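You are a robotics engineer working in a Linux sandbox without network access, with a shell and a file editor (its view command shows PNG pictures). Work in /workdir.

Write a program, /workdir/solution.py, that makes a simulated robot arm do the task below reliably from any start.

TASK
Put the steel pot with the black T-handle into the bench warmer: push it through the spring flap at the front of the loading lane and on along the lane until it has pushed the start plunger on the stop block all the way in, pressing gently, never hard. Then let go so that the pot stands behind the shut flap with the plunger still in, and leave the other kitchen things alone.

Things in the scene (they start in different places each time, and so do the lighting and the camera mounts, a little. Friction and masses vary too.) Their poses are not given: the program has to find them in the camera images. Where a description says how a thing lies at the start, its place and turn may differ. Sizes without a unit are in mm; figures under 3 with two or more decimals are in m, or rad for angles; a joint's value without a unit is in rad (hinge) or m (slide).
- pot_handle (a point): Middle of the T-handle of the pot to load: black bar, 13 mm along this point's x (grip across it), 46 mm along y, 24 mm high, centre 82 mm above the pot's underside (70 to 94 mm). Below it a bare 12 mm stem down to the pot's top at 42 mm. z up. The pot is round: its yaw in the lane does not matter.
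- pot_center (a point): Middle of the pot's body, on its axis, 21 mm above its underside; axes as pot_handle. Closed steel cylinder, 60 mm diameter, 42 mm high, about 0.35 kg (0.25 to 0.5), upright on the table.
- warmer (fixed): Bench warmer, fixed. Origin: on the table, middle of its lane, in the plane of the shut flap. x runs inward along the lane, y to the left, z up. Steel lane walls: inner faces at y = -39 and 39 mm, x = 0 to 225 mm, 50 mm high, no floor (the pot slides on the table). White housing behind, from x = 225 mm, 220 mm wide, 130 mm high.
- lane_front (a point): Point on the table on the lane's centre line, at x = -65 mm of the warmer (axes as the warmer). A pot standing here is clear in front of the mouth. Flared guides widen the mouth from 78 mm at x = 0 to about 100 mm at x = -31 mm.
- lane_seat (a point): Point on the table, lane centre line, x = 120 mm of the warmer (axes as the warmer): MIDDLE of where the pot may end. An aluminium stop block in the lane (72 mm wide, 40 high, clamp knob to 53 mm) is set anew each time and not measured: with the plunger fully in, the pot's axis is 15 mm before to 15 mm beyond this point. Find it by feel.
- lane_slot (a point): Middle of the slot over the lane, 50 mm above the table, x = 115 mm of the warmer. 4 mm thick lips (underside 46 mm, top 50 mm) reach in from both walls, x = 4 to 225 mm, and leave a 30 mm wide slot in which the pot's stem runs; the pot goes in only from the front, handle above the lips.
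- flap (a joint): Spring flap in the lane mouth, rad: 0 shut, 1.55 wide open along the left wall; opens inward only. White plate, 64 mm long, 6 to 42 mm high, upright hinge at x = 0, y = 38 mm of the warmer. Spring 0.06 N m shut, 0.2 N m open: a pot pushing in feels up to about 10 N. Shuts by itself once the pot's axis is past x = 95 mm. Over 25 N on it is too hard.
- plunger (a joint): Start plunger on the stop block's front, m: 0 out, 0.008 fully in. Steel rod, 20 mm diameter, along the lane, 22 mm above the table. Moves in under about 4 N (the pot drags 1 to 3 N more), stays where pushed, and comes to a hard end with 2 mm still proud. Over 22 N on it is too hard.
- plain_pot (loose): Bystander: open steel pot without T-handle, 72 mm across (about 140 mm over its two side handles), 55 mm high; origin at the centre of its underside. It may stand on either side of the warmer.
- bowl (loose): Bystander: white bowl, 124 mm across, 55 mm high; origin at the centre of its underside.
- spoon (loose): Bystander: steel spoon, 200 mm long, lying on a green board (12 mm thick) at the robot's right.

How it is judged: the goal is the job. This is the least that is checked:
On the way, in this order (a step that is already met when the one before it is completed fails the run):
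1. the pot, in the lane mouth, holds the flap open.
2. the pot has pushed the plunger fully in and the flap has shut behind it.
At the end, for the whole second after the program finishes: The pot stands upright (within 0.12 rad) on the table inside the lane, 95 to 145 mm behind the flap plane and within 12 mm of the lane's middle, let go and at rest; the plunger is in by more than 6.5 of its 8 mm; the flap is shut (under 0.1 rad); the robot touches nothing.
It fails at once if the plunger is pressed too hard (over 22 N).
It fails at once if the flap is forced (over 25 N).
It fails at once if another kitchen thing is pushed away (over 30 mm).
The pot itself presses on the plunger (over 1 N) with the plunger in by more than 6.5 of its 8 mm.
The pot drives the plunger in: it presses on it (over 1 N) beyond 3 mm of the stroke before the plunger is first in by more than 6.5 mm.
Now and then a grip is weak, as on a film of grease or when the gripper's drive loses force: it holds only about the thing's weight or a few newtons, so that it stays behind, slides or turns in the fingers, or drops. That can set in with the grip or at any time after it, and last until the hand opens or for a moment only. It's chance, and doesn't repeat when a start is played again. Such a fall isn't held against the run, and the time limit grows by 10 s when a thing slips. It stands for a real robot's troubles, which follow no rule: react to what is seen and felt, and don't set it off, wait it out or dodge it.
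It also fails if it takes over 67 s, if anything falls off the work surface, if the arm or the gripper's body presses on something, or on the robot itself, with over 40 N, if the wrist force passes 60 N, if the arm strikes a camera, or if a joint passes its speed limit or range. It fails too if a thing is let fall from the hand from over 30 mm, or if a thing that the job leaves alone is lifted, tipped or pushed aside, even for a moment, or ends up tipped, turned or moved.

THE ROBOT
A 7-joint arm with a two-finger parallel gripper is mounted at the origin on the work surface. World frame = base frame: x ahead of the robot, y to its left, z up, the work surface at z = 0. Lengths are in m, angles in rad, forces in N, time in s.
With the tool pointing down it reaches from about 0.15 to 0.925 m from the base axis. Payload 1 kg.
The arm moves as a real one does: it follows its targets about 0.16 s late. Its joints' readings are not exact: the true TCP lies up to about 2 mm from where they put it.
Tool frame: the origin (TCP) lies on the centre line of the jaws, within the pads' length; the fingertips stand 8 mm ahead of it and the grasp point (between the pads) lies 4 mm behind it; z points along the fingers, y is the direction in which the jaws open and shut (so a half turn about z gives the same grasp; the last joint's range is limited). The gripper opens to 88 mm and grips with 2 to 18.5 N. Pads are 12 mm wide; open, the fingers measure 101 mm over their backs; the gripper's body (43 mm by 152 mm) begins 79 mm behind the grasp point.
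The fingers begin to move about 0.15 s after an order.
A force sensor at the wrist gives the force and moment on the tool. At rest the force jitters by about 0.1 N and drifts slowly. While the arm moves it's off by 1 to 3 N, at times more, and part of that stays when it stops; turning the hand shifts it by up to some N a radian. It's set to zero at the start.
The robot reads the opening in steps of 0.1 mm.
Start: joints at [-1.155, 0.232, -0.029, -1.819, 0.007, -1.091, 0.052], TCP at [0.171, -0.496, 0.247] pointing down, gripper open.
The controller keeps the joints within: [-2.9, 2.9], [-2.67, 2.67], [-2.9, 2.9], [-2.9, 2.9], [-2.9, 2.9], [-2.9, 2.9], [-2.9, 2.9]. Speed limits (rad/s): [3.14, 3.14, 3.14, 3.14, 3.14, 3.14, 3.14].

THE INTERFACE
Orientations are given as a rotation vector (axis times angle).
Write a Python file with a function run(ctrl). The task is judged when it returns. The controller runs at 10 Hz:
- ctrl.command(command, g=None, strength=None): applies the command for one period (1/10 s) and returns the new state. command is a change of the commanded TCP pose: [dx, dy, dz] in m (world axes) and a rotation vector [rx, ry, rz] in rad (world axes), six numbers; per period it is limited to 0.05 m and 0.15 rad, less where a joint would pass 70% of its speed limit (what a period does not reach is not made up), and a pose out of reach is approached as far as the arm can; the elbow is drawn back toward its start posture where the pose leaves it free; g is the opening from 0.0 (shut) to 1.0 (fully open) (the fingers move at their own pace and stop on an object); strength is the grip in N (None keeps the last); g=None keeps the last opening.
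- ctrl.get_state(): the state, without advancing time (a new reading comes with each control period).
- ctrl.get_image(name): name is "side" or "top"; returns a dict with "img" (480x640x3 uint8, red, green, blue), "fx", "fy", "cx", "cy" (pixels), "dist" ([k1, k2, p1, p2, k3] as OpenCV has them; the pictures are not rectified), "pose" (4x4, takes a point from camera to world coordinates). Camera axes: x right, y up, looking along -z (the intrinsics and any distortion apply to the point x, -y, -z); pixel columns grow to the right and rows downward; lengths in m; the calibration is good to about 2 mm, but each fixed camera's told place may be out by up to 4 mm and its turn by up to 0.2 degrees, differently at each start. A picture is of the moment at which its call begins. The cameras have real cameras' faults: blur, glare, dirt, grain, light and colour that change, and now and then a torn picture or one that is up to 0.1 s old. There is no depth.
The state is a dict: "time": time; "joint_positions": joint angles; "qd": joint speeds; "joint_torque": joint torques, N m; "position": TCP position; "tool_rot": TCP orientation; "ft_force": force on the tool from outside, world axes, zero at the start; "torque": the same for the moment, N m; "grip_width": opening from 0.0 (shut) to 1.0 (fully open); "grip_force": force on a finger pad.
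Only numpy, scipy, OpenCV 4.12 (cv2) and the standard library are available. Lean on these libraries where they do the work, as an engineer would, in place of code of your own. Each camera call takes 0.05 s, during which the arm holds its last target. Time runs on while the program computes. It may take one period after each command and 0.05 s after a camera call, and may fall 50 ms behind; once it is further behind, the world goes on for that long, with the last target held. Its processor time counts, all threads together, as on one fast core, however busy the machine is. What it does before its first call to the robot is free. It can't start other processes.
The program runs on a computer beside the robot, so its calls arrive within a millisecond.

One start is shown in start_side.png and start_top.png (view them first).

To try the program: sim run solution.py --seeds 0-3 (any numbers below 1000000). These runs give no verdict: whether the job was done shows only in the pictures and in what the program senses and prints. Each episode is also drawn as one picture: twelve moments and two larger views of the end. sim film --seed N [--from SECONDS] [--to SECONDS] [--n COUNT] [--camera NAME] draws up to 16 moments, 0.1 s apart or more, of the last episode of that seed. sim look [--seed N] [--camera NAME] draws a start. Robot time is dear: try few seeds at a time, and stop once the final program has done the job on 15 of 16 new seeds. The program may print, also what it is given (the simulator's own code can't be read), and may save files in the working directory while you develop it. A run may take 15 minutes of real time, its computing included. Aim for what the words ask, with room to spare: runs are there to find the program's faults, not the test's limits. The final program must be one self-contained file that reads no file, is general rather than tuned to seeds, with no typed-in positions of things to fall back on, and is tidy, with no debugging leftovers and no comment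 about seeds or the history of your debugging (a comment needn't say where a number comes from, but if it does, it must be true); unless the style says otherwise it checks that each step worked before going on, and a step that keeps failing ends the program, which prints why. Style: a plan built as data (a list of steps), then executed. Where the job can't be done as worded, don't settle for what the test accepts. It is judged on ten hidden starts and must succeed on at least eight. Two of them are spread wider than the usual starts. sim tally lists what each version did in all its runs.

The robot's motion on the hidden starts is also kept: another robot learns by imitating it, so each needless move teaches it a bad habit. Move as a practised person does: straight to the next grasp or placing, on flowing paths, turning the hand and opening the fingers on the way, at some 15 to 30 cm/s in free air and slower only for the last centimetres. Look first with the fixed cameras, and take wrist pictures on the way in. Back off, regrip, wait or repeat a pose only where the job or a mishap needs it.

View /workdir/start_side.png

View /workdir/start_top.png

```bash
cd /workdir; ls -la; sim --help; sim run --help; sim look --help; sim film --help; python3 -c "import cv2,scipy,numpy;print(cv2.__version__,scipy.__version__,numpy.__version__)"; nproc
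```

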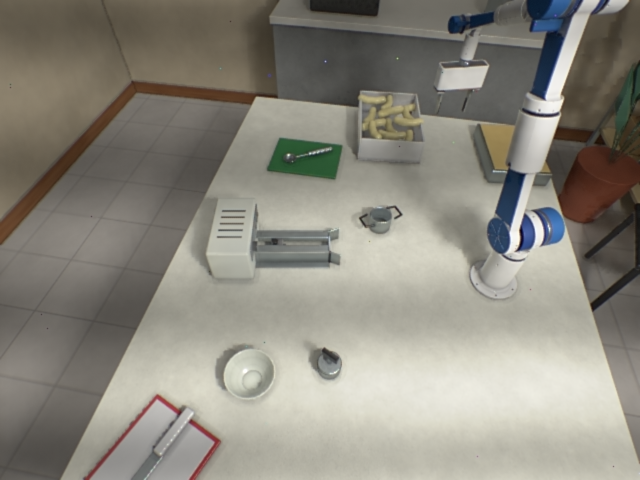

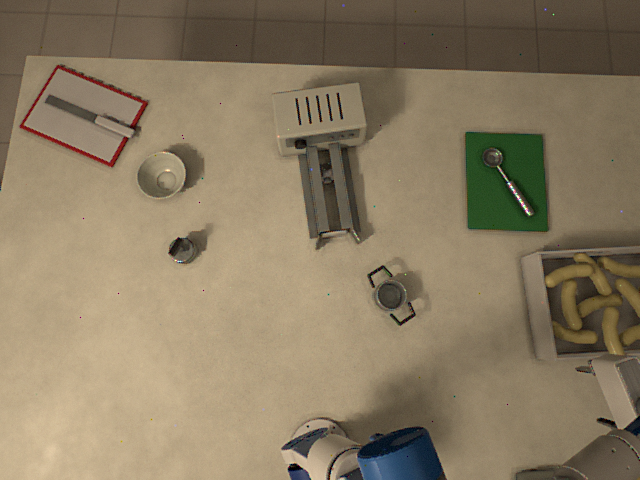

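```text
total 752
drwxr-xr-x  3 agent agent   4096 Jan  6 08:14 .
drwxr-xr-x 23 root  root    4096 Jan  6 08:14 ..
drwxr-xr-x  2 agent agent   4096 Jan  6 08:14 pics
-rw-r--r--  1 agent agent 302445 Jan  1  1970 start_side.png
-rw-r--r--  1 agent agent 453325 Jan  1  1970 start_top.png
usage: sim [-h] {run,look,film,tally} ...

positional arguments:
  {run,look,film,tally}

options:
  -h, --help            show this help message and exit
usage: sim run [-h] [--seeds SEEDS] [--film] program

positional arguments:
  program

options:
  -h, --help     show this help message and exit
  --seeds SEEDS
  --film
usage: sim look [-h] [--seed SEED] [--camera CAMERA]

options:
  -h, --help       show this help message and exit
  --seed SEED
  --camera CAMERA
usage: sim film [-h] [--seed SEED] [--from START] [--to STOP] [--n N]
                [--camera CAMERA]

options:
  -h, --help       show this help message and exit
  --seed SEED
  --from START
  --to STOP
  --n N
  --camera CAMERA
4.12.0 1.16.1 2.3.5
4
```

```bash
cd /workdir; mkdir -p data; cat > grab.py <<'E'
import numpy as np, pickle, time, os
def run(ctrl):
    d={'state':ctrl.get_state()}
    for n in ('top','side'):
        d[n]=[ctrl.get_image(n) for _ in range(3)]
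    k=len(os.listdir('data'))
    pickle.dump(d,open('data/%03d_%d.pkl'%(k,int(time.time()*1e3)%100000),'wb'))
    print({a:b for a,b in d['top'][0].items() if a!='img'})
    print({a:b for a,b in d['side'][0].items() if a!='img'})
    print(d['state'])
E
time sim run grab.py --seeds 0-1; ls data pics; sim tally
```

```text
seed 0: ran (1.6 s)
  peaks (forces smoothed over 0.04 s; joint_speed as a share of its limit): {'wrist_N': 0.01, 'joint_speed': 0.0}
  printed:
    {'fx': 489.59, 'fy': 489.59, 'cx': 316.41, 'cy': 217.19, 'dist': array([0., 0., 0., 0., 0.]), 'pose': array([[-0.02221707,  0.97329644, -0.22847417,  0.25631431],
           [-0.99975079, -0.02212745,  0.00295424,  0.00158368],
           [-0.0021802 ,  0.22848287,  0.97354549,  1.2086355 ],
           [ 0.        ,  0.        ,  0.        ,  1.        ]])}
    {'fx': 391.42, 'fy': 390.97, 'cx': 319.06, 'cy': 238.53, 'dist': array([-0.05472,  0.0615 ,  0.0004 ,  0.00075, -0.02051]), 'pose': array([[-0.99129656,  0.10875828, -0.07418065,  0.4394226 ],
           [-0.13103488, -0.76081944,  0.63559708,  0.72484397],
           [ 0.01268837,  0.63978545,  0.76844882,  0.95311996],
           [ 0.        ,  0.        ,  0.        ,  1.        ]])}
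    {'time': 0.0, 'joint_positions': array([-1.15550204,  0.23216532, -0.02862849, -1.82031592,  0.00759317,
           -1.09093228,  0.05210287]), 'qd': array([-6.18386440e-04, -2.72278817e-04, -4.69784604e-04, -1.82127579e-05,
            2.11700719e-04,  8.28163106e-04,  2.09286138e-04]), 'joint_torque': array([ -0.02177831, -10.94065023,  -0.35911205,   5.83884625,
            -0.22513259,   0.02210874,   0.02069625]), 'position': array([ 0.17092458, -0.4959034 ,  0.24577868]), 'tool_rot': array([-2.55695208e+00,  1.82346828e+00,  2.15372253e-03]), 'ft_force': array([0., 0., 0.]), 'torque': array([-0.00352302, -0.00227882, -0.00529918]), 'grip_force': 0.0, 'grip_width': 1.0005447117566952}
seed 1: ran (1.6 s)
  peaks (forces smoothed over 0.04 s; joint_speed as a share of its limit): {'wrist_N': 0.01, 'joint_speed': 0.0}
  printed:
    {'fx': 489.59, 'fy': 489.59, 'cx': 316.41, 'cy': 217.19, 'dist': array([0., 0., 0., 0., 0.]), 'pose': array([[-3.80528578e-02,  9.71100645e-01, -2.35617311e-01,
             2.41281844e-01],
           [-9.99237709e-01, -3.90353096e-02,  4.95023707e-04,
             1.14012559e-02],
           [-8.71667682e-03,  2.35456539e-01,  9.71845789e-01,
             1.23128289e+00],
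           [ 0.00000000e+00,  0.00000000e+00,  0.00000000e+00,
             1.00000000e+00]])}
    {'fx': 391.42, 'fy': 390.97, 'cx': 319.06, 'cy': 238.53, 'dist': array([-0.05472,  0.0615 ,  0.0004 ,  0.00075, -0.02051]), 'pose': array([[-0.99542712,  0.0640427 , -0.07087579,  0.4389335 ],
           [-0.09445918, -0.77040839,  0.63051437,  0.73938078],
           [-0.01422346,  0.63432598,  0.77293483,  0.96729796],
           [ 0.        ,  0.        ,  0.        ,  1.        ]])}
    {'time': 0.0, 'joint_positions': array([-1.15550014,  0.23216706, -0.02863113, -1.82031781,  0.0075937 ,
           -1.09092727,  0.05209912]), 'qd': array([-5.30803462e-04, -4.98494106e-05,  6.72905452e-04,  4.99923847e-04,
            2.86882538e-04,  3.73539073e-04,  3.80877156e-04]), 'joint_torque': array([ -0.01876363, -10.91821814,  -0.34832812,   5.86554914,
            -0.20515037,   0.03072424,   0.02034502]), 'position': array([ 0.17092448, -0.49590376,  0.24577706]), 'tool_rot': array([-2.55695539e+00,  1.82346522e+00,  2.15201732e-03]), 'ft_force': array([0., 0., 0.]), 'torque': array([ 0.00522929, -0.01196437,  0.00353978]), 'grip_force': 0.0, 'grip_width': 1.0005447117566952}
2 run
data:
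000_37986.pkl
001_38350.pkl

pics:
version 1, grab.py: 2 runs, on seeds 0-1; peak wrist force 0 N, highest fall 0 mm, largest shift of a thing to be left alone 0 mm
The program as it stands hasn't run.

real	0m6.852s
user	0m0.042s
sys	0m0.008s
```

```bash
cd /workdir; sed -i '/print/d' grab.py; time sim run grab.py --seeds 2-15 | grep -c ran; ls data pics; cat > mont.py <<'E'
import pickle,glob,cv2,numpy as np
fs=sorted(glob.glob('data/*.pkl'))
D=[pickle.load(open(f,'rb')) for f in fs]
for n in ('top','side'):
  for h in range(2):
    im=[d[n][0]['img'][...,::-1] for d in D[h*8:h*8+9]][:9]
    while len(im)<9: im.append(im[0]*0)
    cv2.imwrite(f'm_{n}{h}.png',np.vstack([np.hstack(im[i*3:i*3+3]) for i in range(3)]))
E
python3 mont.py
```

View /workdir/m_top0.png

View /workdir/m_side0.png

View /workdir/m_top1.png

```text
14
data:
000_37986.pkl
001_38350.pkl
002_54451.pkl
003_54463.pkl
004_54639.pkl
005_54658.pkl
006_61267.pkl
007_61764.pkl
008_62181.pkl
009_62654.pkl
010_68897.pkl
011_69591.pkl
012_69729.pkl
013_70727.pkl
014_75767.pkl
015_76351.pkl

pics:

real	0m29.672s
user	0m0.049s
sys	0m0.008s
```

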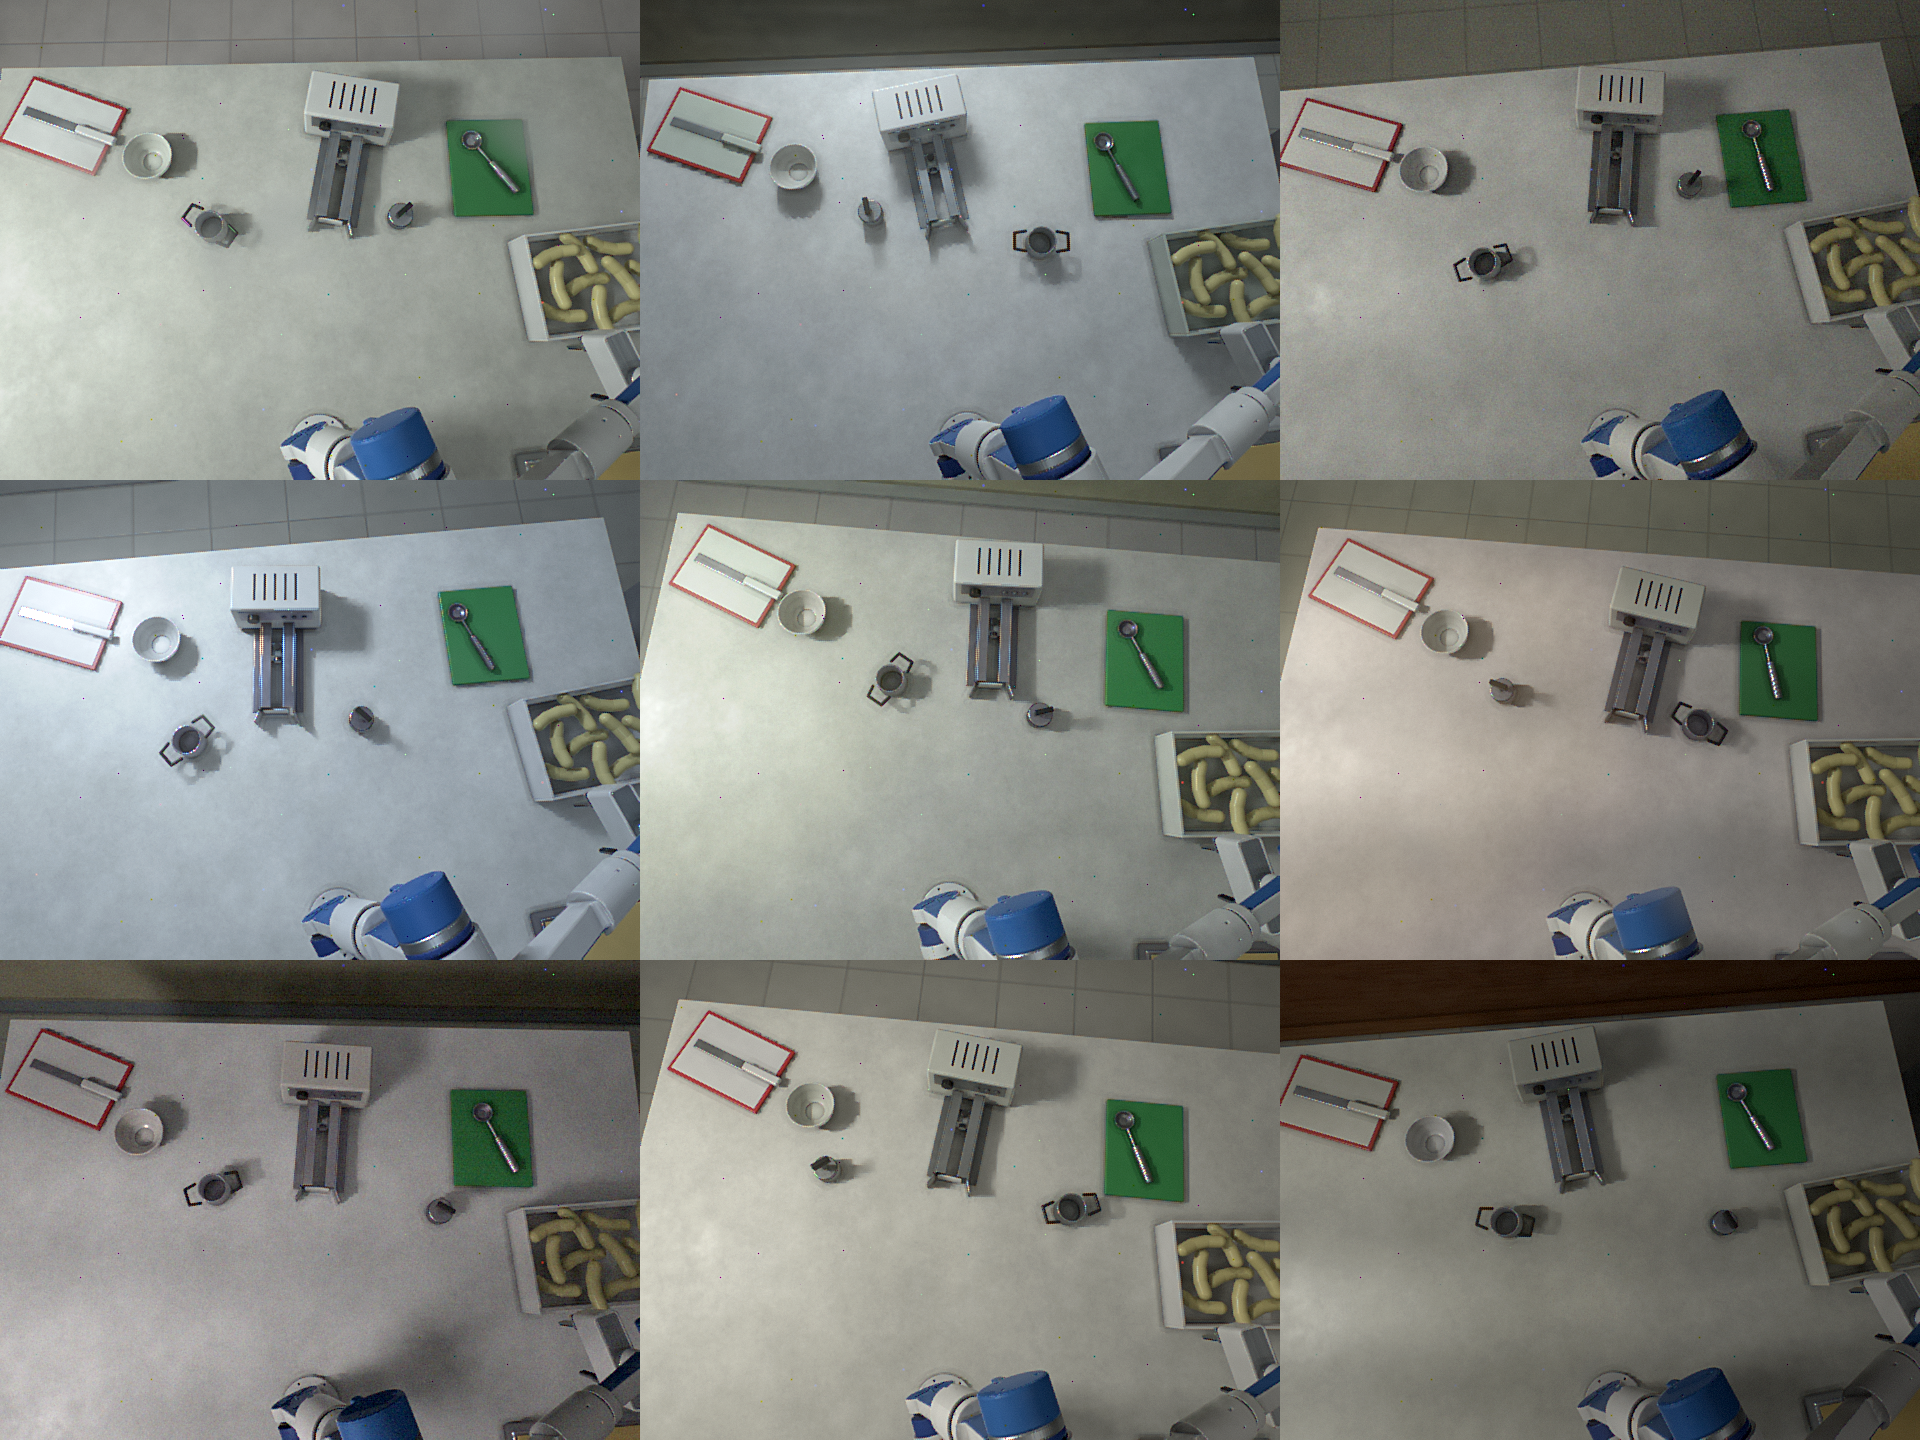

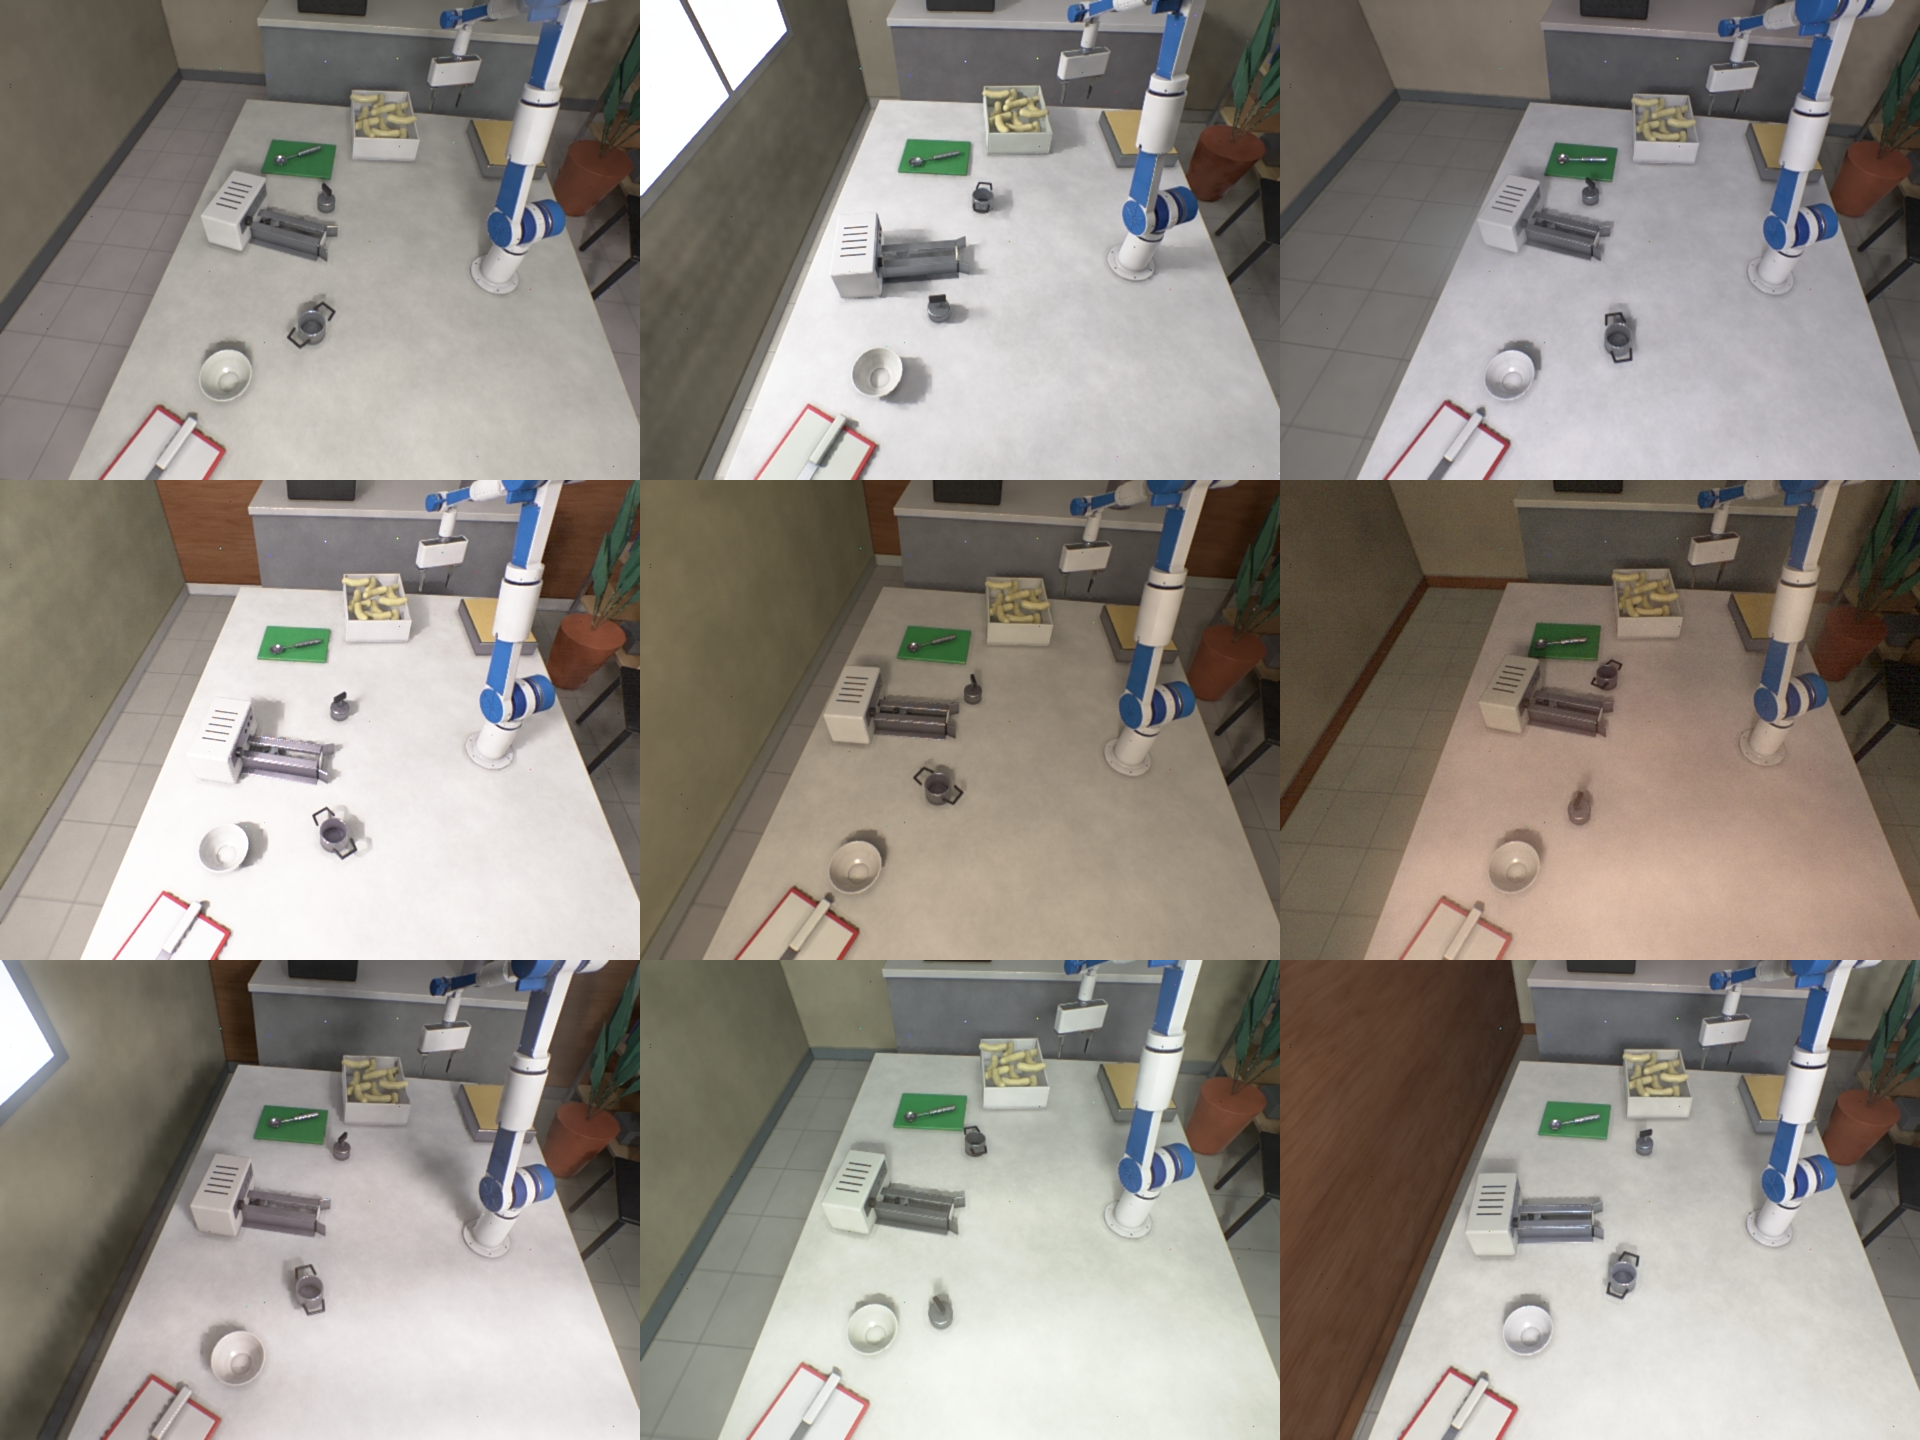

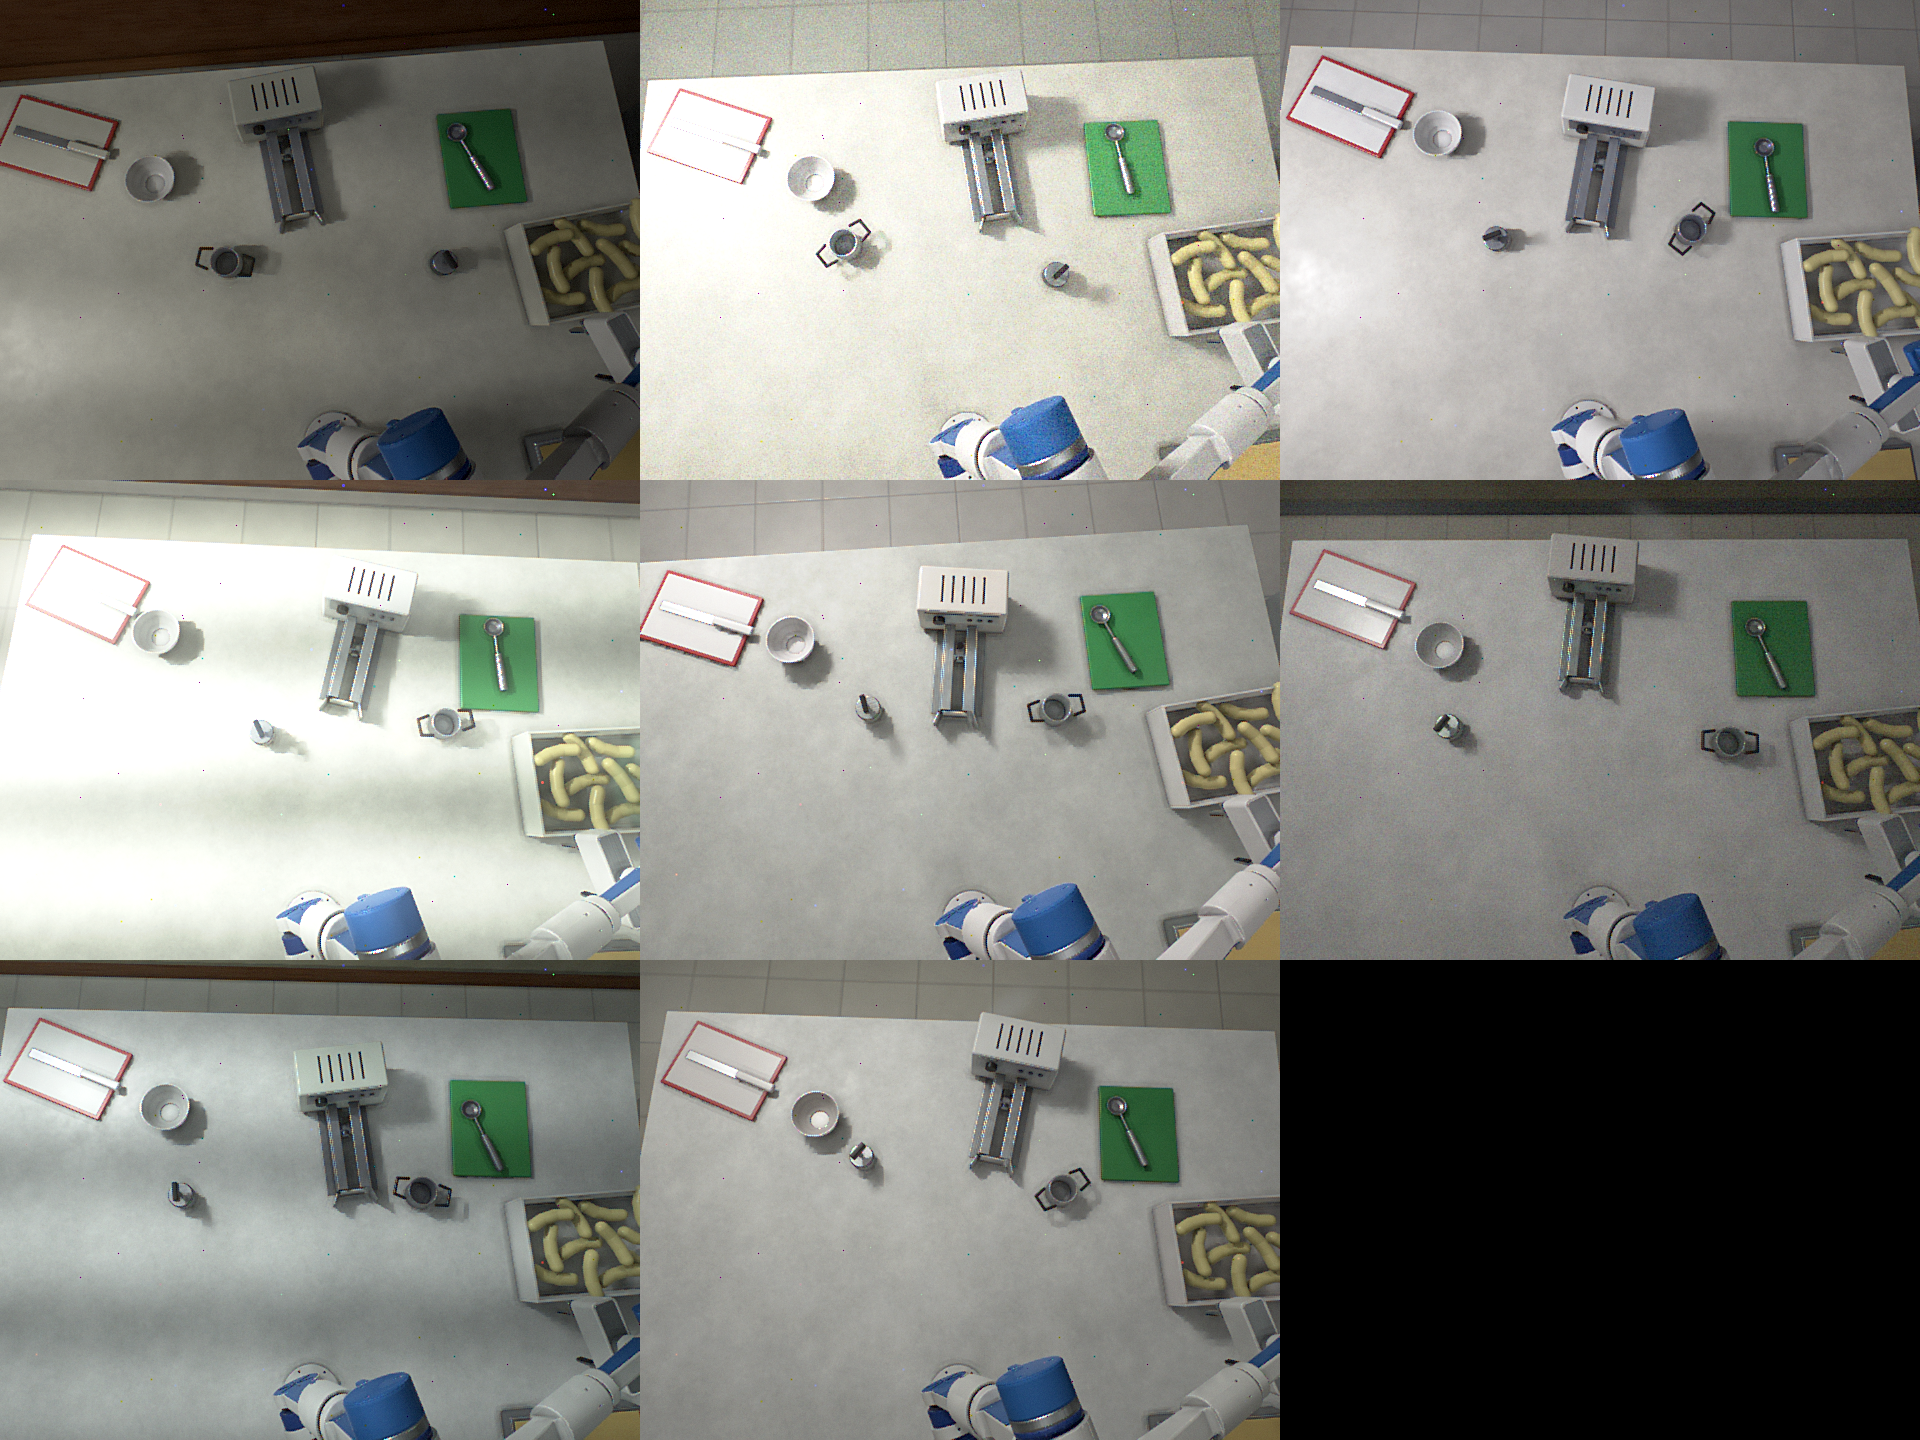

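```bash
cd /workdir; cat > dev.py <<'E'
import pickle,glob,cv2,numpy as np
def load(): return [pickle.load(open(f,'rb')) for f in sorted(glob.glob('data/*.pkl'))]
def proj(c,P):
    P=np.asarray(P,float); T=c['pose']; q=(P-T[:3,3])@T[:3,:3]
    x=q[...,0]/-q[...,2]; y=q[...,1]/q[...,2]
    k1,k2,p1,p2,k3=c['dist']; r=x*x+y*y; f=1+r*(k1+r*(k2+r*k3))
    return np.stack([c['fx']*(x*f+2*p1*x*y+p2*(r+2*x*x))+c['cx'],c['fy']*(y*f+p1*(r+2*y*y)+2*p2*x*y)+c['cy']],-1)
def back(c,uv,z):
    K=np.array([[c['fx'],0,c['cx']],[0,c['fy'],c['cy']],[0,0,1]])
    x,y=cv2.undistortPoints(np.array([[uv]],float),K,c['dist'])[0,0]
    T=c['pose'];d=T[:3,:3]@[x,-y,-1];return T[:3,3]+d*(z-T[2,3])/d[2]
def crop(c,P,h,s,img=None):
    u,v=proj(c,P); im=c['img'] if img is None else img
    M=np.array([[s,0,h*s-u*s],[0,s,h*s-v*s]])
    o=cv2.warpAffine(im[...,::-1],M,(2*h*s,2*h*s),flags=cv2.INTER_CUBIC)
    return np.clip(o*(230/np.percentile(o,97)),0,255).astype(np.uint8),M
def grid(ims,n):
    ims=list(ims)
    while len(ims)%n: ims.append(ims[0]*0)
    return np.vstack([np.hstack(ims[i:i+n]) for i in range(0,len(ims),n)])
E
cat > z.py <<'E'
from dev import *
D=load()
pots=[(400,215),(230,212),(410,184),(361,238),(400,235),(222,210),(440,250),(186,208),(444,262),(416,274),(215,238),(261,252),(229,229),(168,247),(180,234),(222,196)]
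o=[]
for d,p in zip(D,pots):
    P=back(d['top'][0],p,.04);print(P)
    for n in('top','side'):
        o.append(crop(d[n][0],P,24,5,np.median([c['img'] for c in d[n]],0).astype(np.uint8))[0])
cv2.imwrite('z.png',grid(o,8))
o=[]
for i,p in [(0,(343,155)),(3,(276,165)),(9,(348,150)),(12,(320,170))]:
    d=D[i];P=back(d['top'][0],p,.05)
    for n in('top','side'):
        o.append(crop(d[n][0],P,95,4,np.median([c['img'] for c in d[n]],0).astype(np.uint8))[0])
cv2.imwrite('z2.png',grid(o[:4],2));cv2.imwrite('z3.png',grid(o[4:],2))
E
python3 z.py
```

View /workdir/z.png

View /workdir/z2.png

```text
[ 0.53142911 -0.20711804  0.04      ]
[0.55224241 0.22736491 0.04      ]
[ 0.59871807 -0.24664909  0.04      ]
[ 0.45977755 -0.10260971  0.04      ]
[ 0.48471859 -0.18443868  0.04      ]
[0.53130552 0.25555782 0.04      ]
[ 0.46078372 -0.30656891  0.04      ]
[0.51819189 0.34692882 0.04      ]
[ 0.39128101 -0.30720392  0.04      ]
[ 0.38577049 -0.23214159  0.04      ]
[0.45041313 0.24333733 0.04      ]
[0.4321054  0.15282838 0.04      ]
[0.51406203 0.21732741 0.04      ]
[0.44896887 0.37605606 0.04      ]
[0.45962416 0.33418491 0.04      ]
[0.56132888 0.26406793 0.04      ]
```

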